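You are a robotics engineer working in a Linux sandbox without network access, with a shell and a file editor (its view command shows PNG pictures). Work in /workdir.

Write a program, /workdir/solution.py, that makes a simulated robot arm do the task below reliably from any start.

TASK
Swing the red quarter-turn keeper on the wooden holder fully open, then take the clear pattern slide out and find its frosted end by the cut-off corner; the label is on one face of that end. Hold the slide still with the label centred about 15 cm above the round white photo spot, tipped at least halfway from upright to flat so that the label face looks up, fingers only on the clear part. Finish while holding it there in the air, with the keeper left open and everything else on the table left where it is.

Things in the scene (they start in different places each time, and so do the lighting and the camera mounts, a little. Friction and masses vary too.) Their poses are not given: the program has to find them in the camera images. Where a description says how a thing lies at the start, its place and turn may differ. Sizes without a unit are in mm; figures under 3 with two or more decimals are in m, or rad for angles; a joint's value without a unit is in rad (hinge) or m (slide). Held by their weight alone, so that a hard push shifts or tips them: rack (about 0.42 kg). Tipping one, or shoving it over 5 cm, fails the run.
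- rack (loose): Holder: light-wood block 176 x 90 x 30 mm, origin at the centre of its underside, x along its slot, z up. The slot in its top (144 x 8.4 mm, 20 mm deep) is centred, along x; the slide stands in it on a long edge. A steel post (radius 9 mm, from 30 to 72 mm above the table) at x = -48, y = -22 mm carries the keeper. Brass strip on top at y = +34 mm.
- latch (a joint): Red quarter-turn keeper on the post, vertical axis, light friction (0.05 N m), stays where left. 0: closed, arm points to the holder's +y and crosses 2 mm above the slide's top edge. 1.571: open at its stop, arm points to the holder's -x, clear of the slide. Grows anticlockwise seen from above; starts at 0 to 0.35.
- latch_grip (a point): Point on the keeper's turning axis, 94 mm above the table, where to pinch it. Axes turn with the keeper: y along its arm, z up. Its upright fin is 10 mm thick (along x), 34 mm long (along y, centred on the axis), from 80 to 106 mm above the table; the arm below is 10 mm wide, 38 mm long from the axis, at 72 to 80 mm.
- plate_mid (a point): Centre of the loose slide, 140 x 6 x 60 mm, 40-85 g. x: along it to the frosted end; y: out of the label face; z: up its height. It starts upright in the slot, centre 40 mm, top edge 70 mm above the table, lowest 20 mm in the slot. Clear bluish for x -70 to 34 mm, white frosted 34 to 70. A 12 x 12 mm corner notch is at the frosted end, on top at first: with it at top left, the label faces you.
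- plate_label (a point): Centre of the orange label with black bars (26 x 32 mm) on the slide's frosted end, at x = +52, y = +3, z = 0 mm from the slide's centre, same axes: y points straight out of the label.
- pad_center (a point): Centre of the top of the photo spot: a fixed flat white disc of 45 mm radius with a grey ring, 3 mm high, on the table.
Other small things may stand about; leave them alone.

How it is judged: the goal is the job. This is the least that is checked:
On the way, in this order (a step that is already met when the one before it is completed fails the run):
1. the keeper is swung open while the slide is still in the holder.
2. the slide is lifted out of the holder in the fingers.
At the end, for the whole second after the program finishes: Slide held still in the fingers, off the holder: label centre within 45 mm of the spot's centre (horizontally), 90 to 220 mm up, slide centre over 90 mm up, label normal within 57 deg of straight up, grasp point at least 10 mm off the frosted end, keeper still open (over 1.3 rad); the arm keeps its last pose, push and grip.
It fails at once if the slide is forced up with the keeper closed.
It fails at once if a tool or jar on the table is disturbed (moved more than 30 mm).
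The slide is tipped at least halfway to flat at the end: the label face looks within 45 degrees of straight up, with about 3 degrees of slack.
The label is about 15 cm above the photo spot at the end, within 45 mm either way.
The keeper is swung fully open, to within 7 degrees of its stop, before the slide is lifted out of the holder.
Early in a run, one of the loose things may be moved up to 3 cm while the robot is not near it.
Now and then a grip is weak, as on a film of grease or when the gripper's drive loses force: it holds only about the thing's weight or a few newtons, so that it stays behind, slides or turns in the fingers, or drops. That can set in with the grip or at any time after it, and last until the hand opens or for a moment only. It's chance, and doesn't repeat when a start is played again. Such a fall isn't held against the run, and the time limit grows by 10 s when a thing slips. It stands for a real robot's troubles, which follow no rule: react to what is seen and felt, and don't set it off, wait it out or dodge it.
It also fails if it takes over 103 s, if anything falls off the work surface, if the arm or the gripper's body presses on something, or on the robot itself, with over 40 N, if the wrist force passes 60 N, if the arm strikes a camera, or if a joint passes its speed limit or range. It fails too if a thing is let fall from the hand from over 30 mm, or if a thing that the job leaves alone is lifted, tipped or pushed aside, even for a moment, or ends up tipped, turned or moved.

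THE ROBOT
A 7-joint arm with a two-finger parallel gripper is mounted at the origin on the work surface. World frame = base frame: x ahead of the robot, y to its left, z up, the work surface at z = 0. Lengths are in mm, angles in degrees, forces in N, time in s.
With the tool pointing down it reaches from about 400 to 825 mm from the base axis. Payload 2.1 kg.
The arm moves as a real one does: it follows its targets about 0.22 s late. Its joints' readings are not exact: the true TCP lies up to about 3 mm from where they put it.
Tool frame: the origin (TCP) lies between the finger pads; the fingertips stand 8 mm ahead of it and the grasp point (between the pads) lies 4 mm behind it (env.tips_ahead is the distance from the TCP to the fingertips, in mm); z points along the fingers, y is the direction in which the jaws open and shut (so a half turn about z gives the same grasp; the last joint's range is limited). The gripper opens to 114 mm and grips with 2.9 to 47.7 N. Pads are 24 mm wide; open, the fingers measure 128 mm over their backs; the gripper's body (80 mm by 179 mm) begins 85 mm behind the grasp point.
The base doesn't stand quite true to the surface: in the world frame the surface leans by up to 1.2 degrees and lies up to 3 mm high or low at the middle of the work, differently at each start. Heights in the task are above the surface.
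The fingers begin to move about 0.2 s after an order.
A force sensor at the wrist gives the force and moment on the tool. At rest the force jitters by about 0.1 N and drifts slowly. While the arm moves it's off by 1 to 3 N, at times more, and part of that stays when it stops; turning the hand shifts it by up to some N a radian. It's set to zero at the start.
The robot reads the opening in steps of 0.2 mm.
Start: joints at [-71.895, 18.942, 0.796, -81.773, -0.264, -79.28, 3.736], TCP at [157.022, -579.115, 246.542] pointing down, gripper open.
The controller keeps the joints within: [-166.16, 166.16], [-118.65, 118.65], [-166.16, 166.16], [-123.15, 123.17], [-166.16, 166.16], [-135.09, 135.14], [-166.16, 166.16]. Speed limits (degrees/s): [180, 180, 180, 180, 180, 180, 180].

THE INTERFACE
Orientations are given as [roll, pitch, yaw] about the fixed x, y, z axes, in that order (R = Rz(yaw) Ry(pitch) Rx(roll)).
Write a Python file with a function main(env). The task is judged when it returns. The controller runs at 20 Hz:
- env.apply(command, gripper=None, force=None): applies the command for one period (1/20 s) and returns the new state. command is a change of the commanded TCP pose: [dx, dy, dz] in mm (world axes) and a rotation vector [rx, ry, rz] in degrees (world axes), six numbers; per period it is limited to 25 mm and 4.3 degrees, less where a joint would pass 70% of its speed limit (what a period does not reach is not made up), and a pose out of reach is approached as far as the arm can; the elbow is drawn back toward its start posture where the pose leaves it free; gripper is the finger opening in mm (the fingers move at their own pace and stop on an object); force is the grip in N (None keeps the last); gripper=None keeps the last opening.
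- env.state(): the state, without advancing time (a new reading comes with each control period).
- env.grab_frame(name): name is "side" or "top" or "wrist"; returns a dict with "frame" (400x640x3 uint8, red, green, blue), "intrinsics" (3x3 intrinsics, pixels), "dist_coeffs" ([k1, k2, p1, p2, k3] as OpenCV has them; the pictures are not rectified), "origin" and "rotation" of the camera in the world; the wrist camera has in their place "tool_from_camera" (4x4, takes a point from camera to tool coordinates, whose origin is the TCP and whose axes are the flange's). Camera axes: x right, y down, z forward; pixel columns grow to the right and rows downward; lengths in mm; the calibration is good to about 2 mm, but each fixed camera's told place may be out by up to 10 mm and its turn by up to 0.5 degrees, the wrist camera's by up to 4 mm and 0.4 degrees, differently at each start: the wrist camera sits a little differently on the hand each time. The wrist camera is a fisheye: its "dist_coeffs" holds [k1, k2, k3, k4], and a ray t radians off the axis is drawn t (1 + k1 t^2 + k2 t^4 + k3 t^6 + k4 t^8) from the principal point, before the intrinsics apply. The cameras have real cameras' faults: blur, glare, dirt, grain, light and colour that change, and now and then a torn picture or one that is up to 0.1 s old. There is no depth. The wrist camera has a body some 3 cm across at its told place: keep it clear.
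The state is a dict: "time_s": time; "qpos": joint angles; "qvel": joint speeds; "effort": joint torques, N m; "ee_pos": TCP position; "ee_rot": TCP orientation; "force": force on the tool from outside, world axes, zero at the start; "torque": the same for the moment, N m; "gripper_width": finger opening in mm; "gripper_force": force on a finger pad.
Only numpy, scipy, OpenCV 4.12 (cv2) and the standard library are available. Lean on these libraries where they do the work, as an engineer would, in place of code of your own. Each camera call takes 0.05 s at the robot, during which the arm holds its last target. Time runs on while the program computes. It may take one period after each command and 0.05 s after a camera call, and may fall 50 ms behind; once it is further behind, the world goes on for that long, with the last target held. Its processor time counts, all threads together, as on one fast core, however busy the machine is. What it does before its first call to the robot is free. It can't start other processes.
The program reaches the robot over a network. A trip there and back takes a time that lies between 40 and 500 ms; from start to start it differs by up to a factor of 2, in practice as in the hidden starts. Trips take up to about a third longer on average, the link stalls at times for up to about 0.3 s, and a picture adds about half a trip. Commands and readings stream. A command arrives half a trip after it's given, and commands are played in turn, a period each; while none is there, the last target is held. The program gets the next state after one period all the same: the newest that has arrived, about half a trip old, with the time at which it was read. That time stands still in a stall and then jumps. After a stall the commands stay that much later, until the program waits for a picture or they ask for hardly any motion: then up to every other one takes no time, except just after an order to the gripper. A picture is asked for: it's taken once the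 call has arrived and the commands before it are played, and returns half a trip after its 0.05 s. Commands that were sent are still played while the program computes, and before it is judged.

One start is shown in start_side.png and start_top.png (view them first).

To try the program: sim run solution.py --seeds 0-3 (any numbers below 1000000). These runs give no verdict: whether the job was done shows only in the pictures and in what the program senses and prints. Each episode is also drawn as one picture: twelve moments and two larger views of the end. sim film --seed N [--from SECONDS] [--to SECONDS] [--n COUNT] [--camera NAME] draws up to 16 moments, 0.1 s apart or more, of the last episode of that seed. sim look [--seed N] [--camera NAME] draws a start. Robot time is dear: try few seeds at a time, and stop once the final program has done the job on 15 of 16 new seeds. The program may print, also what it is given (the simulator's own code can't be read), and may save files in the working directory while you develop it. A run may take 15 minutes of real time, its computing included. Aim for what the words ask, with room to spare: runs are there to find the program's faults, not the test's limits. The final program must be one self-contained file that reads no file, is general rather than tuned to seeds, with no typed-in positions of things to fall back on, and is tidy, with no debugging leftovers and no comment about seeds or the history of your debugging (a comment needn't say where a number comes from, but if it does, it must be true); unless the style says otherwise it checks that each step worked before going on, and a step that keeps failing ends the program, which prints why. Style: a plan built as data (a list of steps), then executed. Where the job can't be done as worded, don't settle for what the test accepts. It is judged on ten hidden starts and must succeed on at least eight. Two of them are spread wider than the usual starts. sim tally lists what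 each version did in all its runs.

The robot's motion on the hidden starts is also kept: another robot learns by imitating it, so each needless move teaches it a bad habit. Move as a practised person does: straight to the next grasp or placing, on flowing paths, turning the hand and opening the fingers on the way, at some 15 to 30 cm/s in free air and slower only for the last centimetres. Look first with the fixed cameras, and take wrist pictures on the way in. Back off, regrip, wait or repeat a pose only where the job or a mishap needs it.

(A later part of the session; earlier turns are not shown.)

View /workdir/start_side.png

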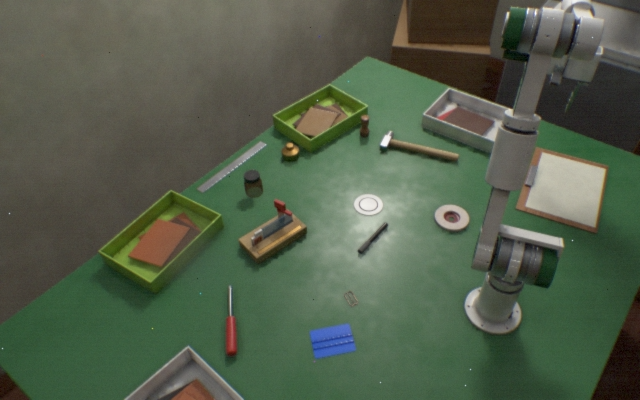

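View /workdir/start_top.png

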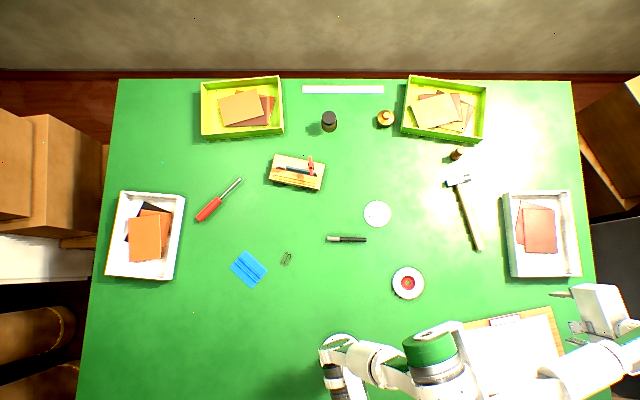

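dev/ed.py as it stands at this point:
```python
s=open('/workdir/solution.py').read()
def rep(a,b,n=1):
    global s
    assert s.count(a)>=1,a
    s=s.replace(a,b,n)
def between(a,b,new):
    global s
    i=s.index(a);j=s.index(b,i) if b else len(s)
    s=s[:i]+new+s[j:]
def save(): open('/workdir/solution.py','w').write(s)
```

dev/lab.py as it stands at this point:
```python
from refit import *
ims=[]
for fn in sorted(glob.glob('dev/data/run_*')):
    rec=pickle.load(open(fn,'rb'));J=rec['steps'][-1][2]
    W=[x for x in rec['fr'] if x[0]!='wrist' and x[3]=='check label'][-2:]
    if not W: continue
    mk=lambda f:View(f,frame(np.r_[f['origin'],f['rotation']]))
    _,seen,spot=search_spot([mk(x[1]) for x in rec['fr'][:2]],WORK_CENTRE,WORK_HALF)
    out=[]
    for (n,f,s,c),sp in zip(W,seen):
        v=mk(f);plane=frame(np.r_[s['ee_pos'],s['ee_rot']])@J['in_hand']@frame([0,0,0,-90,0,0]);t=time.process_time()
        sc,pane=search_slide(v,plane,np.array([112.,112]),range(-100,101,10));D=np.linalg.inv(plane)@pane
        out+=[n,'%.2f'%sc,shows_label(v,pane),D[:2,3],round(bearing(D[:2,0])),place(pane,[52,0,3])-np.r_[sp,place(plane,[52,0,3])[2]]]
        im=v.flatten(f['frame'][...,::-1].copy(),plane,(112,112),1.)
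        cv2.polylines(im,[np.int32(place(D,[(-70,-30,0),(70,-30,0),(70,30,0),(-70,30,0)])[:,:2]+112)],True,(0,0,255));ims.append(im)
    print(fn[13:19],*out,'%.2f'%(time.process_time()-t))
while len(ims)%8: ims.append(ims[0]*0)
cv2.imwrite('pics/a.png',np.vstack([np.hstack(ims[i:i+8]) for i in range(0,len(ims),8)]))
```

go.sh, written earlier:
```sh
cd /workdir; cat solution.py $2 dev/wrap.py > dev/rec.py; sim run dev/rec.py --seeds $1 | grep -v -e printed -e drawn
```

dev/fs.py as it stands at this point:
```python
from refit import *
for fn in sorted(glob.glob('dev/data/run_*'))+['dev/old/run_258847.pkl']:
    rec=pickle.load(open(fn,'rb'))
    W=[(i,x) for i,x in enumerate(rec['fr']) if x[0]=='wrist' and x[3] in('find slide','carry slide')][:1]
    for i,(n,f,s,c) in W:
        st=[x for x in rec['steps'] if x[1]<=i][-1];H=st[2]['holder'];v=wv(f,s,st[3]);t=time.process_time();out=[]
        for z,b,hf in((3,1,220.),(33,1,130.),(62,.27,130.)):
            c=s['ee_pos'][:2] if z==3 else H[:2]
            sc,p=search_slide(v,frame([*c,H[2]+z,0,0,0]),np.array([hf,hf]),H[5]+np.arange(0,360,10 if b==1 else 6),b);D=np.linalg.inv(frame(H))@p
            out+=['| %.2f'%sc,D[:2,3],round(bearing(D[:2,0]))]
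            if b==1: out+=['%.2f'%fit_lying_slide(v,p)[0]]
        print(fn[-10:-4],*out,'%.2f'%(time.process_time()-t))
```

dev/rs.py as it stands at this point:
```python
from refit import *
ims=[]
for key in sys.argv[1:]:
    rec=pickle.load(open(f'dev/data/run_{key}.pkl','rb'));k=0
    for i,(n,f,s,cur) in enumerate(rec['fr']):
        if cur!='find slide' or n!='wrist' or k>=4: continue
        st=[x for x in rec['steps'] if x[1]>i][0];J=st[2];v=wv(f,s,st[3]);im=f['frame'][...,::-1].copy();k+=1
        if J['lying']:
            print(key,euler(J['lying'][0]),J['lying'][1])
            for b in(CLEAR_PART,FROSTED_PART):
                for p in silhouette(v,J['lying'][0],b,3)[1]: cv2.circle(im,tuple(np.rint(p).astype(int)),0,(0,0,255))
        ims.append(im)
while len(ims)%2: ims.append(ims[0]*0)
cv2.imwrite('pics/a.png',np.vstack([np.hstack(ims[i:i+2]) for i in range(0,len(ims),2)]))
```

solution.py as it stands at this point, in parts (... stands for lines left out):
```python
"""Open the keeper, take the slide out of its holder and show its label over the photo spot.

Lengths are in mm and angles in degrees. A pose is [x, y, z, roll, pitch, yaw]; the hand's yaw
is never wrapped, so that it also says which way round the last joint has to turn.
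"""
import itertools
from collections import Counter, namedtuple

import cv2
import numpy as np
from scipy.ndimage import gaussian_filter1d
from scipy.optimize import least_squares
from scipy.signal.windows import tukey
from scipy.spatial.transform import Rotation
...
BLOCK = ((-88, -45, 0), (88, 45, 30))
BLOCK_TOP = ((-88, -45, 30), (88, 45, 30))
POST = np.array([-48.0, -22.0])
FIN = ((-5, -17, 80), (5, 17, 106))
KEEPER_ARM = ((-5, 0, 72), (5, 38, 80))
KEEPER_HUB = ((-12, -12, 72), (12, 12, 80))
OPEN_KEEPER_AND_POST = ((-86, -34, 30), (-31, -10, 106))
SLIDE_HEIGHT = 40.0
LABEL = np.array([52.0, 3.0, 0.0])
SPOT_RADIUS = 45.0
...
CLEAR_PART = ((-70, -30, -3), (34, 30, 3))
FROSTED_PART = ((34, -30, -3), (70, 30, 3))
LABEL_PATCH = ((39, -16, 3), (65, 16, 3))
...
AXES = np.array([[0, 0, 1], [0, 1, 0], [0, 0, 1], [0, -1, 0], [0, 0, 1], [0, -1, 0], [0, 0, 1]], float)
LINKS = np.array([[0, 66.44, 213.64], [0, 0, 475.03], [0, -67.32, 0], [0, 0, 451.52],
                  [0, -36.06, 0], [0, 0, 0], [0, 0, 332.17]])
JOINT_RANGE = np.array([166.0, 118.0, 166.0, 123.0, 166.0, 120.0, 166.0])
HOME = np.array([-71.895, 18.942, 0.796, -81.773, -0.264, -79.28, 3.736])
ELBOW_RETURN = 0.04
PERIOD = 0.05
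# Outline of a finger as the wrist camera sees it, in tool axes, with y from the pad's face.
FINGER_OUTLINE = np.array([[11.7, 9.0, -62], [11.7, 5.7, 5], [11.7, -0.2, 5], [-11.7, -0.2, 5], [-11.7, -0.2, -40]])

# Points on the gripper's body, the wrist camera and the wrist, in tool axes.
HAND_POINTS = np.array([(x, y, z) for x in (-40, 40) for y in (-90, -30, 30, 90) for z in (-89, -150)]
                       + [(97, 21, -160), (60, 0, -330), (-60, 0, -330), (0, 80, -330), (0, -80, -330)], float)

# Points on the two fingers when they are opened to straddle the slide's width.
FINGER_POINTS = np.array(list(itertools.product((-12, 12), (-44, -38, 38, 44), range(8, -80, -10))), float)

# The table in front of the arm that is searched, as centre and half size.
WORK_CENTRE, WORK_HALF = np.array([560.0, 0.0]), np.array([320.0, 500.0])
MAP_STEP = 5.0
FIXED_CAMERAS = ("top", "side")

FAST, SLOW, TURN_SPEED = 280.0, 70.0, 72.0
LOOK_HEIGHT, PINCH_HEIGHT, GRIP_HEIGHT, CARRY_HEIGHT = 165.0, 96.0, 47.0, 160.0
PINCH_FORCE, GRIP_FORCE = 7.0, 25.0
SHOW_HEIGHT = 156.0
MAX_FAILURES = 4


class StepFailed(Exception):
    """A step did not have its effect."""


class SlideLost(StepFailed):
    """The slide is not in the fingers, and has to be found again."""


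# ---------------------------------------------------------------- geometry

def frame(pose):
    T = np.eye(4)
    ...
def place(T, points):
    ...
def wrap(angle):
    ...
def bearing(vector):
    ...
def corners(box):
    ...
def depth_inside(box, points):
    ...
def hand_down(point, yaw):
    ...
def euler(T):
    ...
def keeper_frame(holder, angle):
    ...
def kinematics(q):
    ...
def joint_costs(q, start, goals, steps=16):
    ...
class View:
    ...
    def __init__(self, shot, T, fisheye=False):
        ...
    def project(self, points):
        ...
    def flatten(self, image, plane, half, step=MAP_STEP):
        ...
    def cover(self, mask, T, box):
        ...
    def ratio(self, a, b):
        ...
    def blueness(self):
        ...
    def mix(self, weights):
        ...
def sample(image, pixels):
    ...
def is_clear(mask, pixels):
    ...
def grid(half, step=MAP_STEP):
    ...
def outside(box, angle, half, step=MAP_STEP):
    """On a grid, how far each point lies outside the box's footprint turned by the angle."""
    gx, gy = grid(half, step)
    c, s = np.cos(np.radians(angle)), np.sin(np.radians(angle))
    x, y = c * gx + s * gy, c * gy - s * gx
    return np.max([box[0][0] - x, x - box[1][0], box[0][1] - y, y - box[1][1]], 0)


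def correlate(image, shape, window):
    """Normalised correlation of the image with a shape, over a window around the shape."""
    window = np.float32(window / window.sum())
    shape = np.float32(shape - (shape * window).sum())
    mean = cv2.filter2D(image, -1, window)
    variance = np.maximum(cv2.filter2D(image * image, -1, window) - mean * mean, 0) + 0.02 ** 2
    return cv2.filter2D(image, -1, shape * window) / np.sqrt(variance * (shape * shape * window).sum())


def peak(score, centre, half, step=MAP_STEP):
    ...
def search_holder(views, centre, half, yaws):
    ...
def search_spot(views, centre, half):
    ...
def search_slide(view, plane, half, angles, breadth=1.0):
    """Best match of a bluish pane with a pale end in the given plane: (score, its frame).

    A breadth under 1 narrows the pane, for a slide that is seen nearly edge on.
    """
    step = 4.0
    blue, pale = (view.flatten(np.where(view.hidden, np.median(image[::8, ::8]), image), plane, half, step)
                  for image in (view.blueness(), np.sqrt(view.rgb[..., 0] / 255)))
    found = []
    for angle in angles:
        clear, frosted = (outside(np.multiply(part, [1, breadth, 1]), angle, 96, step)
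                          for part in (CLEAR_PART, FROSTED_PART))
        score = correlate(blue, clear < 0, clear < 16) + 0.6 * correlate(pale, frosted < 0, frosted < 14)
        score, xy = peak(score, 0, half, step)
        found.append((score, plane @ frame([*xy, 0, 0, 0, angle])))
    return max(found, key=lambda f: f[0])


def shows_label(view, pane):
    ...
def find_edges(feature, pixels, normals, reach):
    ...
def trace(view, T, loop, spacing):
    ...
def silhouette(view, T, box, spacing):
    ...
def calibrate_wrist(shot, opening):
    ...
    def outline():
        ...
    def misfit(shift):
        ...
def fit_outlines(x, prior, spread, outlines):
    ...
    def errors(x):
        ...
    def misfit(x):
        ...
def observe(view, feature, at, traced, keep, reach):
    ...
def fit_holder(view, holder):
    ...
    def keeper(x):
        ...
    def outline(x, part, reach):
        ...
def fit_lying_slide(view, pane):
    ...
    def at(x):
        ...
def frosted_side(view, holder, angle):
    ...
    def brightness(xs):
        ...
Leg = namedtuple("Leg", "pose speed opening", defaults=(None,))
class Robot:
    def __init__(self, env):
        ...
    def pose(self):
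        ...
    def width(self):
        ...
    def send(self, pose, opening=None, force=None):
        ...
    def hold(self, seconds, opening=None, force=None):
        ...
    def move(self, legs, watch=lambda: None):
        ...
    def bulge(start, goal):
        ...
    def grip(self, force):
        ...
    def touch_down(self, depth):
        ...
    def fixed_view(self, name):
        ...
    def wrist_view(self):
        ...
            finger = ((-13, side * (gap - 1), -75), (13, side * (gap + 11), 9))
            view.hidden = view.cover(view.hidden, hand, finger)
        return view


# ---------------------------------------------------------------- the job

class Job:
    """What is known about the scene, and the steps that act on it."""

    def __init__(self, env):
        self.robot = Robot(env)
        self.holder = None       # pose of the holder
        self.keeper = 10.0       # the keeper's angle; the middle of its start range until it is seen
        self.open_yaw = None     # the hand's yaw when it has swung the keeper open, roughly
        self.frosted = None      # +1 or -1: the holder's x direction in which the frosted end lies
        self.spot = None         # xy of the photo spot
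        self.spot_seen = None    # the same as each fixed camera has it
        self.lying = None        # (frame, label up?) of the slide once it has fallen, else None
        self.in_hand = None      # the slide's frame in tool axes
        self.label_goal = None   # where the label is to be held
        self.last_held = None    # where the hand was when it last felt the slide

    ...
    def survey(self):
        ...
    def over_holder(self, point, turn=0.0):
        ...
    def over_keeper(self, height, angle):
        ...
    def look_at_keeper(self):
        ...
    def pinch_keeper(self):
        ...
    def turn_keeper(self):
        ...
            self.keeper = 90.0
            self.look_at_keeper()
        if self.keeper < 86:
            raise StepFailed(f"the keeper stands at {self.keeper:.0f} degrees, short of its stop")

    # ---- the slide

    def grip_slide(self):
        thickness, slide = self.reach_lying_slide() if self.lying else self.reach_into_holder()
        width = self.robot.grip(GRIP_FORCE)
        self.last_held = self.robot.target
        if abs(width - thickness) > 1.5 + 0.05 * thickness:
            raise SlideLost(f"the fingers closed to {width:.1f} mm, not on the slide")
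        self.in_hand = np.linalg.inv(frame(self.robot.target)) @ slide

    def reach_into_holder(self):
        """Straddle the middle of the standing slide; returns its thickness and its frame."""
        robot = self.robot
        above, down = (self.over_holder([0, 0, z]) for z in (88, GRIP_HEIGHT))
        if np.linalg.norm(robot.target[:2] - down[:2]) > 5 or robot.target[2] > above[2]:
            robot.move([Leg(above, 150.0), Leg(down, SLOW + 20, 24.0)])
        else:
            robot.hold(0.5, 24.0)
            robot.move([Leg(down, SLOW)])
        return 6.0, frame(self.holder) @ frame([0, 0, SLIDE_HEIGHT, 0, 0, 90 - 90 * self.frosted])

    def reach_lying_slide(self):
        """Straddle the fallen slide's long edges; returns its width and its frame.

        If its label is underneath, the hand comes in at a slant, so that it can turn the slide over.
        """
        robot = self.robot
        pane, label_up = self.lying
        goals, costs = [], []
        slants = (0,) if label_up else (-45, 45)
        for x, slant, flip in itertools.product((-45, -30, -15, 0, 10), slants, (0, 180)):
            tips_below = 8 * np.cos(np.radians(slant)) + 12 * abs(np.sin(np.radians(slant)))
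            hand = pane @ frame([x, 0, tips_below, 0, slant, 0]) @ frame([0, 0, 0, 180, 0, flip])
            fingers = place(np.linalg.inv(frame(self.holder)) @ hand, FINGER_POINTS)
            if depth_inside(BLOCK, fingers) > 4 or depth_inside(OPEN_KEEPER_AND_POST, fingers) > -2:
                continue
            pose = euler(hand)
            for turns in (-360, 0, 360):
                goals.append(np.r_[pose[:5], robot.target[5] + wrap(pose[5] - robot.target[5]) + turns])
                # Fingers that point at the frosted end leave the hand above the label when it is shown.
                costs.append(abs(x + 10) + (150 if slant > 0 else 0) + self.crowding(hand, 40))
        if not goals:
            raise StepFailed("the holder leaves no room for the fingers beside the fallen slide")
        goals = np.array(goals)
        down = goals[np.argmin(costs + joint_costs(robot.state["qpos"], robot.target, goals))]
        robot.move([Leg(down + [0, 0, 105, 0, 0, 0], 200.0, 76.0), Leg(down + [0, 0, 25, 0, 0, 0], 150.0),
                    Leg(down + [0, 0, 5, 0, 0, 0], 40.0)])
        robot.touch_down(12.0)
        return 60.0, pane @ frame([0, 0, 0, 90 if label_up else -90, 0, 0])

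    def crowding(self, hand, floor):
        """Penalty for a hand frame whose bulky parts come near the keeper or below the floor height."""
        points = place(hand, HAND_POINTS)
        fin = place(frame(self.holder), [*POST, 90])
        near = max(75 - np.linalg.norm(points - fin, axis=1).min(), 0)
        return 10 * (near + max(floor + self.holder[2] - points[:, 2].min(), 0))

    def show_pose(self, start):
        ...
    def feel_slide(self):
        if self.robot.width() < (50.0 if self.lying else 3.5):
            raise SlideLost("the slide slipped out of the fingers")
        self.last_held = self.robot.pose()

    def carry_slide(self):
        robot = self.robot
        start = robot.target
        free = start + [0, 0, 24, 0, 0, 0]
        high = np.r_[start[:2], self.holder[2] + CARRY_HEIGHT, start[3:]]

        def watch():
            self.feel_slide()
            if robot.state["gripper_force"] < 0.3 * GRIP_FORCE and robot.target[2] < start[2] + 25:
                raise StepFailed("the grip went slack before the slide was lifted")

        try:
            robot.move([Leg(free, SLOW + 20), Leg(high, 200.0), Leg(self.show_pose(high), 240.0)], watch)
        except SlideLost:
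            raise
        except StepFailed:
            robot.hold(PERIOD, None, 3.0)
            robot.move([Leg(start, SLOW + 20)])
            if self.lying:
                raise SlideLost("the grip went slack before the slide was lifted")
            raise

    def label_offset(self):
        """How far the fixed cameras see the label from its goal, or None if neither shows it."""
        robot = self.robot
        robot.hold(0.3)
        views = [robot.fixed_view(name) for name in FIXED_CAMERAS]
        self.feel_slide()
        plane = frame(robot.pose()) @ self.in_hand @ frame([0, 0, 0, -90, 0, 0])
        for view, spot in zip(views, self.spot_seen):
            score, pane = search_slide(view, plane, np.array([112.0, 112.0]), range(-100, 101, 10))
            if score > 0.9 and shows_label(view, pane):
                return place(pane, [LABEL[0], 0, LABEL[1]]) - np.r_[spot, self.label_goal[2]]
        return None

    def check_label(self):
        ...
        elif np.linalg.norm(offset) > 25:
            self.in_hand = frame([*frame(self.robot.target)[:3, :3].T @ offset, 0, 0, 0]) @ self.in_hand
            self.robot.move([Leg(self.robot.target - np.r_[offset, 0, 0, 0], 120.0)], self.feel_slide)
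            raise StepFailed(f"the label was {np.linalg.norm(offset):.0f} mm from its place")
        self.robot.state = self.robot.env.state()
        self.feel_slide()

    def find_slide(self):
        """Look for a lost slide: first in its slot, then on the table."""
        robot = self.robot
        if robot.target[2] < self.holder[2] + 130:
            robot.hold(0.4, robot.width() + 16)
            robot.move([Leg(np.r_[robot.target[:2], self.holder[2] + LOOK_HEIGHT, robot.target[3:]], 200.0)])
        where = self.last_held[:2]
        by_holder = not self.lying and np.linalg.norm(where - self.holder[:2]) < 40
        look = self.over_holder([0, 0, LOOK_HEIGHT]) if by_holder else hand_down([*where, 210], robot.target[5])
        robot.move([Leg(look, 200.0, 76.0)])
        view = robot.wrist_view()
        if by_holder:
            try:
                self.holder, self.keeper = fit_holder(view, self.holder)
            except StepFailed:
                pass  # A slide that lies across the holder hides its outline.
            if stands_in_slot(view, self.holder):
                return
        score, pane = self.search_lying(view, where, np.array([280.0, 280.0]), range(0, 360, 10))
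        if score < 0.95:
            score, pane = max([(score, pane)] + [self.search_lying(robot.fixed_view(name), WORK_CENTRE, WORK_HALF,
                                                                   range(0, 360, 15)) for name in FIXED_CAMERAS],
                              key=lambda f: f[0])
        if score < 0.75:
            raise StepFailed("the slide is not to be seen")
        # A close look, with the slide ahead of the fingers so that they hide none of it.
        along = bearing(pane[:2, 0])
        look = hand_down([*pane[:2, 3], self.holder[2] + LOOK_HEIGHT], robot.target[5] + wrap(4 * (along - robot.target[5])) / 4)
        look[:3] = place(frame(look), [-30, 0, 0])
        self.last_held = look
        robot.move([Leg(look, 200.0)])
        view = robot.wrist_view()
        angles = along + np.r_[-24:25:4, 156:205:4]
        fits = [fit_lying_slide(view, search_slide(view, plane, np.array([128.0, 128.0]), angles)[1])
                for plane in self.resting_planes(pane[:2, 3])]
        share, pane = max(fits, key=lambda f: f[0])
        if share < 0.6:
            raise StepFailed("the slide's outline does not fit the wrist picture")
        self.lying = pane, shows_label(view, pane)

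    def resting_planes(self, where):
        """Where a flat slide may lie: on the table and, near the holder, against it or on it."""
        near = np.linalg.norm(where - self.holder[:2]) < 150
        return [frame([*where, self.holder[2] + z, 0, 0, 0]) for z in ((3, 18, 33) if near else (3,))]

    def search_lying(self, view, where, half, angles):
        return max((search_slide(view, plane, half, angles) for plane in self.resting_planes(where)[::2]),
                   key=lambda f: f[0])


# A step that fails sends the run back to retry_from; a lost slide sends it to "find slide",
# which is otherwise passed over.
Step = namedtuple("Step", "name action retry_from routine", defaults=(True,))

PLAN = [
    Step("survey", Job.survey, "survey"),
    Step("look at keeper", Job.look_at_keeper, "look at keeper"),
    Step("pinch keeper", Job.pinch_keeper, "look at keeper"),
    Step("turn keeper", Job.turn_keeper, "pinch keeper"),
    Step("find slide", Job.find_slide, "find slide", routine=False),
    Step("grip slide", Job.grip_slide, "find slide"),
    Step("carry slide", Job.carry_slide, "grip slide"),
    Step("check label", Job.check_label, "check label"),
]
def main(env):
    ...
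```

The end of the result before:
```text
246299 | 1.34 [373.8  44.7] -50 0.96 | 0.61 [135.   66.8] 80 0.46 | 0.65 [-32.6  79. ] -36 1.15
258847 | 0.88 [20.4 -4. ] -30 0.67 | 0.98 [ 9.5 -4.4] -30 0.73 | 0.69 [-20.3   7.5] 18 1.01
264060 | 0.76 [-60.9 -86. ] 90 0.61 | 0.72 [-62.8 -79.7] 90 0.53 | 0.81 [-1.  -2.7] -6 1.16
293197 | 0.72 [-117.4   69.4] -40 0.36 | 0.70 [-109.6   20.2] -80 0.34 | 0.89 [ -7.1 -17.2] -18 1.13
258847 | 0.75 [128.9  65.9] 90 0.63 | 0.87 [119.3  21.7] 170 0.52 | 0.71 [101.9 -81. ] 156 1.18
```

```bash
cd /workdir/dev; python3 - <<'E'
from ed import *
rep("def correlate(image, shape, window):\n    \"\"\"Normalised correlation of the image with a shape, over a window around the shape.\"\"\"","def correlate(image, shape, window, faint=0.02):\n    \"\"\"Normalised correlation of the image with a shape over a window; faint contrast scores low.\"\"\"")
rep("+ 0.02 ** 2","+ faint ** 2")
rep("correlate(blue, clear < 0, clear < 16) + 0.6 * correlate(pale, frosted < 0, frosted < 14)","correlate(blue, clear < 0, clear < 16, 0.06) + 0.6 * correlate(pale, frosted < 0, frosted < 14, 0.04)")
save()
E
cd ..; sed -i 's/(62,.27,130.))/(62,.3,110.),(62,.15,110.))/; s/np.arange(0,360,10 if b==1 else 6)/(np.arange(0,360,10) if b==1 else np.arange(-36,37,4))/' dev/fs.py; python3 dev/fs.py; sed -i 's#dev/data/run_\*#dev/old/run_*#' dev/lab.py; python3 dev/lab.py | cut -c1-200
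```

```text
246299 | 1.31 [373.8  44.7] -50 0.96 | 0.53 [135.   66.8] 80 0.46 | 0.52 [61.8 59.7] 0 | 0.59 [-28.7  78.5] -32 0.63
258847 | 0.85 [20.4 -4. ] -30 0.67 | 0.94 [ 9.5 -4.4] -30 0.73 | 0.70 [-23.2  12.4] 12 | 0.55 [-45.3  38.8] -12 0.61
264060 | 0.63 [-25.3  77.2] -90 0.52 | 0.63 [-28.8  78.1] -90 0.44 | 0.74 [-1.  -2.7] -4 | 0.93 [-3.   0.8] 0 0.63
293197 | 0.63 [-120.7   21.1] -80 0.42 | 0.64 [-109.6   20.2] -80 0.34 | 0.90 [ -7.1 -17.2] -16 | 0.70 [-12.6 -18.8] -20 0.66
258847 | 0.63 [-22.6   5.2] 170 0.29 | 0.69 [119.3  21.7] 170 0.52 | 0.59 [-3.7  7.6] 8 | 0.66 [-0.8  2.7] 4 0.93
39957. top 1.05 True [ 4. -4.] 0 [6.5 2.7 2. ] side 0.75 True [-16.  16.] 10 [ 17.2 -11.5 -12.4] 0.11
53250. top 1.15 True [-8. -0.] 0 [10.8  9.6  0. ] side 0.61 False [ 96. 112.] 0 [-110.5  -92.1  -57.5] 0.09
55098. top 1.05 True [-0.  4.] 0 [-0.4  4.5 -2. ] side 1.26 True [4. 4.] 0 [-3.   2.8 -2. ] 0.09
62801. top 1.13 True [ -4. -16.] 0 [-5.2  6.   7.8] side 0.91 False [  4. -12.] 0 [-9.5 13.5  6.1] 0.09
74055. top 1.01 True [-12.  -8.] 0 [ 3.9 14.8  4. ] side 0.54 False [-0. 96.] 20 [-40.1 -99.8 -56.8] 0.10
85027. top 1.14 True [ 4. -4.] 0 [-1.2 -7.4  2. ] side 1.27 True [-4. -8.] 0 [ 2.  -4.3  4. ] 0.15
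97364. top 1.09 True [0. 4.] 0 [ 3.9 -3.4 -2. ] side 0.38 False [-48. -96.] -90 [119.6 102.9  75.5] 0.15
```

```bash
cd /workdir/dev; python3 - <<'E'
from ed import *
rep("if score > 0.9 and shows_label","if score > 0.85 and shows_label")
rep("""        self.lying = None        # (frame, label up?) of the slide once it has fallen, else None
""","""        self.fallen = None       # how the slide came to rest after a fall; None while it is in its slot
        self.searches = 0        # looks for the lost slide that have come to nothing
        self.gripped = None      # the slide's size between the fingers
""")
rep("class Job:",'''Fallen = namedtuple("Fallen", "pane standing label_up")


class Job:''')
between("    def grip_slide","    def reach_into_holder",'''    def grip_slide(self):
        robot = self.robot
        if self.fallen is None:
            self.gripped, slide = self.reach_into_holder()
        elif self.fallen.standing:
            self.gripped, slide = self.reach_standing_slide()
        else:
            self.gripped, slide = self.reach_lying_slide()
        width = robot.grip(GRIP_FORCE)
        self.last_held = robot.target
        if abs(width - self.gripped) > 1.5 + 0.05 * self.gripped:
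            raise SlideLost(f"the fingers closed to {width:.1f} mm, not on the slide")
        self.in_hand = np.linalg.inv(frame(robot.target)) @ slide

''')
between("    def reach_lying_slide","    def crowding",'''    def reach_standing_slide(self):
        """Straddle a slide that stands on its edge out of the slot; returns its thickness and its frame."""
        pane = self.fallen.pane
        on_block = depth_inside(BLOCK, place(np.linalg.inv(frame(self.holder)), [pane[:3, 3]]) * [1, 1, 0.25]) > 0
        slide = pane @ frame([0, 0, 0 if on_block else -30, 0, 0, 0])
        hands = [(abs(x), slide @ frame([x, 0, 5 if on_block else 17, 180, 0, flip]))
                 for x, flip in itertools.product((-30, -15, 0, 12), (0, 180))]
        down = self.best_grasp(hands, 40.0)
        self.robot.move([Leg(down + [0, 0, 55, 0, 0, 0], 150.0, 40.0), Leg(down, SLOW)])
        return 6.0, slide

    def reach_lying_slide(self):
        """Straddle the long edges of a slide that lies flat; returns its width and its frame.

        If its label is underneath, the hand comes in at a slant, so that it can turn the slide over.
        """
        pane, _, label_up = self.fallen
        hands = []
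        for x, slant, flip in itertools.product((-45, -30, -15, 0, 10), (0,) if label_up else (-45, 45), (0, 180)):
            tips_below = 8 * np.cos(np.radians(slant)) + 12 * abs(np.sin(np.radians(slant)))
            hand = pane @ frame([x, 0, tips_below, 0, slant, 0]) @ frame([0, 0, 0, 180, 0, flip])
            # Fingers that point at the frosted end leave the hand above the label when it is shown.
            hands.append((abs(x + 10) + (150 if slant > 0 else 0), hand))
        down = self.best_grasp(hands, 76.0)
        self.robot.move([Leg(down + [0, 0, 105, 0, 0, 0], 200.0, 76.0), Leg(down + [0, 0, 25, 0, 0, 0], 150.0),
                         Leg(down + [0, 0, 5, 0, 0, 0], 40.0)])
        self.robot.touch_down(12.0)
        return 60.0, pane @ frame([0, 0, 0, 90 if label_up else -90, 0, 0])

    def best_grasp(self, hands, opening):
        """Of the (cost, hand frame) pairs, the pose that is clear of the holder and easiest to reach."""
        robot = self.robot
        sides = np.outer((-1, 1), (opening / 2, opening / 2 + 6)).ravel()
        finger_points = list(itertools.product((-12, 12), sides, range(8, -80, -10)))
        goals, costs = [], []
        for cost, hand in hands:
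            fingers = place(np.linalg.inv(frame(self.holder)) @ hand, finger_points)
            if depth_inside(BLOCK, fingers) > 4 or depth_inside(OPEN_KEEPER_AND_POST, fingers) > -2:
                continue
            pose = euler(hand)
            for turns in (-360, 0, 360):
                goals.append(np.r_[pose[:5], robot.target[5] + wrap(pose[5] - robot.target[5]) + turns])
                costs.append(cost + self.crowding(hand, 40))
        if not goals:
            raise StepFailed("the holder leaves no room for the fingers beside the fallen slide")
        return goals[np.argmin(costs + joint_costs(robot.state["qpos"], robot.target, np.array(goals)))]

''')
between("# Points on the two fingers","# The table in front","")
rep("< (50.0 if self.lying else 3.5)","< 0.8 * self.gripped")
between("        try:\n            robot.move([Leg(free","    def label_offset",'''        try:
            robot.move([Leg(free, SLOW + 20), Leg(high, 200.0), Leg(self.show_pose(high), 240.0)], watch)
        except GripSlack as why:
            robot.hold(PERIOD, None, 3.0)
            robot.move([Leg(start, SLOW + 20)])
            if self.fallen:
                raise SlideLost(why)
            raise

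''')
rep('raise StepFailed("the grip went slack','raise GripSlack("the grip went slack')
rep('''class SlideLost(''','''class GripSlack(StepFailed):
    """The fingers have lost their force while the slide can still be set back."""


class SlideLost(''')
between("    def find_slide","\n\n# A step that",'''    def find_slide(self):
        """Look for a lost slide round where it was last felt, from higher up each time."""
        robot = self.robot
        table, height = self.holder[2], LOOK_HEIGHT + 70 * self.searches
        self.searches += 1
        if robot.target[2] < table + 130:
            robot.hold(0.4, robot.width() + 16)
            robot.move([Leg(np.r_[robot.target[:2], table + LOOK_HEIGHT, robot.target[3:]], 200.0)])
        where = self.last_held[:2]
        by_holder = np.linalg.norm(where - self.holder[:2]) < 110
        look = self.over_holder([0, 0, height]) if by_holder else hand_down([*where, height + 45], robot.target[5])
        robot.move([Leg(look, 200.0, 76.0)])
        view = robot.wrist_view()
        flat_score, pane = max((search_slide(view, plane, np.full(2, height + 55), range(0, 360, 10))
                                for plane in self.resting_planes(look[:2])[::2]), key=lambda f: f[0])
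        if by_holder and self.find_standing_slide(view, max(flat_score, 0.7)):
            self.searches = 0
            return
        if flat_score < 0.7:
            raise StepFailed("the slide is not to be seen")
        self.measure_lying_slide(pane)
        self.searches = 0

    def find_standing_slide(self, view, score_to_beat):
        """Whether the slide stands on its edge, in the slot or about the holder."""
        with contextlib.suppress(StepFailed):  # A slide across the holder may hide its outline.
            self.holder, self.keeper = fit_holder(view, self.holder)
        plane = frame(self.holder) @ frame([0, 0, 60, 0, 0, 90 - 90 * self.frosted])
        score, pane = max((search_slide(view, plane, np.full(2, 112.0), range(-36, 37, 4), breadth)
                           for breadth in (0.15, 0.3)), key=lambda f: f[0])
        offset = np.linalg.inv(plane) @ pane
        in_slot = abs(offset[0, 3]) < 14 and abs(offset[1, 3]) < 7 and abs(bearing(offset[:2, 0])) < 6
        if score + 0.15 * in_slot < score_to_beat:
            return False
        self.fallen = None if in_slot else Fallen(pane, True, False)
        return True

    def measure_lying_slide(self, pane):
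        """Take a close look, with the slide ahead of the fingers so that they hide none of it."""
        robot = self.robot
        along = bearing(pane[:2, 0])
        yaw = robot.target[5] + wrap(4 * (along - robot.target[5])) / 4
        look = hand_down([*pane[:2, 3], self.holder[2] + LOOK_HEIGHT], yaw)
        look[:3] = place(frame(look), [-30, 0, 0])
        robot.move([Leg(look, 200.0)])
        view = robot.wrist_view()
        angles = along + np.r_[-24:25:4, 156:205:4]
        share, pane = max((fit_lying_slide(view, search_slide(view, plane, np.full(2, 128.0), angles)[1])
                           for plane in self.resting_planes(pane[:2, 3])), key=lambda f: f[0])
        if share < 0.6:
            raise StepFailed("the slide's outline does not fit the wrist picture")
        self.fallen = Fallen(pane, False, shows_label(view, pane))

    def resting_planes(self, where):
        """Where a flat slide may lie: on the table and, near the holder, against it or on it."""
        near = np.linalg.norm(where - self.holder[:2]) < 180
        return [frame([*where, self.holder[2] + z, 0, 0, 0]) for z in ((3, 18, 33) if near else (3,))]
''')
rep("import itertools","import contextlib\nimport itertools")
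save()
E
cd ..; sed -i "s/J\['lying'\]\[1\]/J['fallen'][1:]/; s/J\['lying'\]/J['fallen']/g" dev/rs.py; sed -i 's/N={.*/N={293197:14}.get(key,[12,16,22,28,36][key%5])/' dev/hook.py
bash dev/go.sh 13,16,17,18,19 dev/hook.py
```

```text
seed 13: ran (23.39 s, 0.97 s of it while the program computed)
  peaks (forces smoothed over 0.04 s; joint_speed as a share of its limit): {'wrist_N': 8.43, 'joint_speed': 0.54}
    survey          t1.4 cpu0.28 H [ 540. -120.    0.    0.    0.  300.] k10.0 err [ 0.2  1.7 -2. ] w113.6 F0.0
    look at keeper  t4.8 cpu0.25 H [ 538.4 -124.1   -2.9   -0.2    0.4  297.4] k1.0 err [-2.  -0.2  0.2] w40.1 F2.3
    pinch keeper    t6.4 cpu0.03 H [ 538.4 -124.1   -2.9   -0.2    0.4  297.4] k1.0 err [ 0.2 -0.1  0.3] w10.0 F3.2
    turn keeper     t9.3 cpu0.15 H [ 538.8 -123.4   -0.8   -0.4    0.3  298.3] k89.1 err [-1.3  0.2 -0.7] w51.8 F9.2
    grip slide      t11.2 cpu0.05 H [ 538.8 -123.4   -0.8   -0.4    0.3  298.3] k89.1 err [0.3 0.6 0.5] w5.8 F1.9
    drop at 14
    carry slide     t12.9 cpu0.09 H [ 538.8 -123.4   -0.8   -0.4    0.3  298.3] k89.1 err [ 18.6 -81.6   2.7] w0.5 F6.5
    'carry slide' failed: the slide slipped out of the fingers. Going on with 'find slide'.
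    find slide      t15.3 cpu0.83 H [ 537.6 -125.1   -1.7   -0.7    0.3  298.1] k89.2 err [-0.3  0.5  0.4] w76.0 F2.3
    grip slide      t17.6 cpu0.07 H [ 537.6 -125.1   -1.7   -0.7    0.3  298.1] k89.2 err [ 1.8 -0.4  0.2] w5.8 F1.7
    carry slide     t20.6 cpu0.09 H [ 537.6 -125.1   -1.7   -0.7    0.3  298.1] k89.2 err [  8.6 -62.7  -0.8] w5.8 F3.7
    check label     t22.0 cpu0.11 H [ 537.6 -125.1   -1.7   -0.7    0.3  298.1] k89.2 err [ 0.  -0.1 -0. ] w5.8 F3.4
    Done: the keeper is open and the label is held face up over the photo spot.
    key 293197 q [-14.2  41.   22.1 -84.7  36.4 -99.6 -42.1]
seed 16: ran (26.98 s, 0.73 s of it while the program computed)
  peaks (forces smoothed over 0.04 s; joint_speed as a share of its limit): {'wrist_N': 12.43, 'joint_speed': 0.49}
    survey          t1.4 cpu0.34 H [ 595. -225.    0.    0.    0.  285.] k10.0 err [ 1.6  2.2 -2.2] w113.6 F0.0
    look at keeper  t4.7 cpu0.29 H [ 592.  -221.8    3.8   -0.1   -0.3  287.6] k3.1 err [-1.1 -1.3  0.3] w40.1 F2.7
    pinch keeper    t6.4 cpu0.04 H [ 592.  -221.8    3.8   -0.1   -0.3  287.6] k3.1 err [0.4 1.2 0.4] w10.0 F5.0
    turn keeper     t9.1 cpu0.11 H [ 593.4 -217.     5.8   -0.3   -0.4  288.2] k88.5 err [-1.7 -0.2 -0.7] w51.8 F12.7
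    grip slide      t10.9 cpu0.04 H [ 593.4 -217.     5.8   -0.3   -0.4  288.2] k88.5 err [-1.9 -0.7  0.6] w5.8 F5.8
    drop at 22
    carry slide     t13.0 cpu0.07 H [ 593.4 -217.     5.8   -0.3   -0.4  288.2] k88.5 err [  -0.9 -102.9    3. ] w0.5 F6.5
    'carry slide' failed: the slide slipped out of the fingers. Going on with 'find slide'.
    find slide      t17.2 cpu0.74 H [ 593.4 -217.     5.8   -0.3   -0.4  288.2] k88.5 err [ 0.1 -0.1  0.1] w76.0 F2.0
    grip slide      t22.1 cpu0.14 H [ 593.4 -217.     5.8   -0.3   -0.4  288.2] k88.5 err [0.7 0.  0.9] w59.6 F6.4
    carry slide     t24.2 cpu0.09 H [ 593.4 -217.     5.8   -0.3   -0.4  288.2] k88.5 err [-83.9 -37.7   5.7] w59.6 F6.9
    check label     t25.6 cpu0.20 H [ 593.4 -217.     5.8   -0.3   -0.4  288.2] k88.5 err [ 0.  -0.1 -0. ] w59.6 F2.0
    Done: the keeper is open and the label is held face up over the photo spot.
    key 256417 q [  8.5  31.3   2.5 -74.9  -1.3 -73.8  68.6]
seed 17: ran (23.8 s, 0.99 s of it while the program computed)
  peaks (forces smoothed over 0.04 s; joint_speed as a share of its limit): {'wrist_N': 6.51, 'joint_speed': 0.61}
    survey          t1.2 cpu0.24 H [435. 110.   0.   0.   0. 300.] k10.0 err [ 2.3  2.1 -4.5] w113.6 F0.0
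    look at keeper  t5.2 cpu0.25 H [443.6 101.8   2.3   0.1   0.4 296.4] k1.6 err [-0.6 -0.4 -0.1] w40.1 F2.4
    pinch keeper    t7.0 cpu0.04 H [443.6 101.8   2.3   0.1   0.4 296.4] k1.6 err [-0.8 -0.4 -0.3] w10.0 F3.4
    turn keeper     t9.8 cpu0.15 H [444.4 100.7   2.3   0.4   0.3 297.5] k90.0 err [ 0.3  0.3 -0.1] w51.8 F2.9
    grip slide      t11.7 cpu0.04 H [444.4 100.7   2.3   0.4   0.3 297.5] k90.0 err [0.2 0.  0.5] w5.8 F3.1
    drop at 12
    carry slide     t13.2 cpu0.07 H [444.4 100.7   2.3   0.4   0.3 297.5] k90.0 err [-4.8 43.5  1.6] w0.5 F6.7
    'carry slide' failed: the slide slipped out of the fingers. Going on with 'find slide'.
    find slide      t15.3 cpu0.71 H [441.3 100.9   1.7   0.4   0.5 297.8] k90.4 err [ 0.1 -0.4  0.3] w76.0 F1.7
    grip slide      t17.3 cpu0.04 H [441.3 100.9   1.7   0.4   0.5 297.8] k90.4 err [0.1 0.  0.5] w5.8 F1.9
    carry slide     t21.2 cpu0.11 H [441.3 100.9   1.7   0.4   0.5 297.8] k90.4 err [-2.2 32.5  2.7] w5.8 F4.3
    check label     t22.4 cpu0.11 H [441.3 100.9   1.7   0.4   0.5 297.8] k90.4 err [ 0.1  0.1 -0.4] w5.8 F1.0
    Done: the keeper is open and the label is held face up over the photo spot.
    key 275065 q [  10.6   55.7  -24.9  -70.   -19.2 -110.3   50. ]
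seed 18: ran (29.47 s, 0.73 s of it while the program computed)
  peaks (forces smoothed over 0.04 s; joint_speed as a share of its limit): {'wrist_N': 7.09, 'joint_speed': 0.57}
    survey          t1.2 cpu0.31 H [500. 265.   0.   0.   0. 225.] k10.0 err [ 2.5  2.2 -4.5] w113.6 F0.0
    look at keeper  t6.3 cpu0.37 H [494.8 263.    0.9   0.1   0.  227.2] k17.5 err [ 0.9 -2.4  0. ] w40.1 F2.6
    pinch keeper    t7.9 cpu0.04 H [494.8 263.    0.9   0.1   0.  227.2] k17.5 err [-1.9 -2.4 -0.2] w10.2 F4.0
    turn keeper     t10.3 cpu0.11 H [502.5 257.4   3.8   0.6   0.  232.4] k86.3 err [-0.1  0.2 -0.2] w51.8 F7.8
    grip slide      t12.1 cpu0.05 H [502.5 257.4   3.8   0.6   0.  232.4] k86.3 err [-0.1 -0.4  0.1] w5.8 F3.4
    drop at 36
    carry slide     t14.9 cpu0.10 H [502.5 257.4   3.8   0.6   0.  232.4] k86.3 err [-8.  91.4  1.2] w0.5 F4.3
    'carry slide' failed: the slide slipped out of the fingers. Going on with 'find slide'.
    find slide      t18.4 cpu0.51 H [502.5 257.4   3.8   0.6   0.  232.4] k86.3 err [1.  0.2 2. ] w76.0 F3.1
    grip slide      t23.5 cpu0.15 H [502.5 257.4   3.8   0.6   0.  232.4] k86.3 err [ 0.1 -0.   0.1] w58.6 F2.4
    carry slide     t26.9 cpu0.11 H [502.5 257.4   3.8   0.6   0.  232.4] k86.3 err [12.2 39.1 -8.9] w58.6 F2.2
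    check label     t28.1 cpu0.16 H [502.5 257.4   3.8   0.6   0.  232.4] k86.3 err [-0. -0.  0.] w58.6 F2.1
    Done: the keeper is open and the label is held face up over the photo spot.
    key 246229 q [ -71.6   42.6    7.4 -104.5   76.2 -103.9 -146.3]
seed 19: ran (30.62 s, 1.32 s of it while the program computed)
  peaks (forces smoothed over 0.04 s; joint_speed as a share of its limit): {'wrist_N': 8.65, 'joint_speed': 0.67}
    survey          t1.0 cpu0.24 H [530. 255.   0.   0.   0. 210.] k10.0 err [ 2.3  2.3 -2. ] w113.6 F0.0
    look at keeper  t6.0 cpu0.41 H [524.3 248.2   2.   -0.1   0.4 205.5] k8.0 err [ 1.1 -3.2  0. ] w40.1 F2.0
    pinch keeper    t7.5 cpu0.05 H [524.3 248.2   2.   -0.1   0.4 205.5] k8.0 err [-2.4  1.5 -0.1] w10.2 F4.0
    turn keeper     t10.1 cpu0.17 H [529.7 246.2   2.7  -0.1   0.4 206. ] k89.9 err [-0.1 -0.2 -0.4] w51.6 F8.7
    grip slide      t11.8 cpu0.06 H [529.7 246.2   2.7  -0.1   0.4 206. ] k89.9 err [ 0.2 -1.1  0.1] w5.8 F1.6
    drop at 12
    carry slide     t13.3 cpu0.09 H [529.7 246.2   2.7  -0.1   0.4 206. ] k89.9 err [15.6 77.5  1.7] w0.5 F3.6
    'carry slide' failed: the slide slipped out of the fingers. Going on with 'find slide'.
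    find slide      t16.6 cpu1.23 H [532.7 246.9   1.8  -0.2   0.6 206. ] k90.0 err [ 0.   1.5 -0.1] w76.0 F1.8
    grip slide      t24.0 cpu0.22 H [532.7 246.9   1.8  -0.2   0.6 206. ] k90.0 err [-0.7  2.9  3.5] w59.1 F2.7
    carry slide     t28.1 cpu0.16 H [532.7 246.9   1.8  -0.2   0.6 206. ] k90.0 err [-84.   -8.7 -39.8] w59.0 F2.3
    Neither fixed camera shows the label clearly; going by the grip and the arm's pose.
    check label     t29.2 cpu0.29 H [532.7 246.9   1.8  -0.2   0.6 206. ] k90.0 err [-104.7  -35.9  -38.9] w59.0 F3.0
    Done: the keeper is open and the label is held face up over the photo spot.
    key 266490 q [ -34.2   71.   -39.5 -103.6   62.6 -134.8  166.1]
5 run
```

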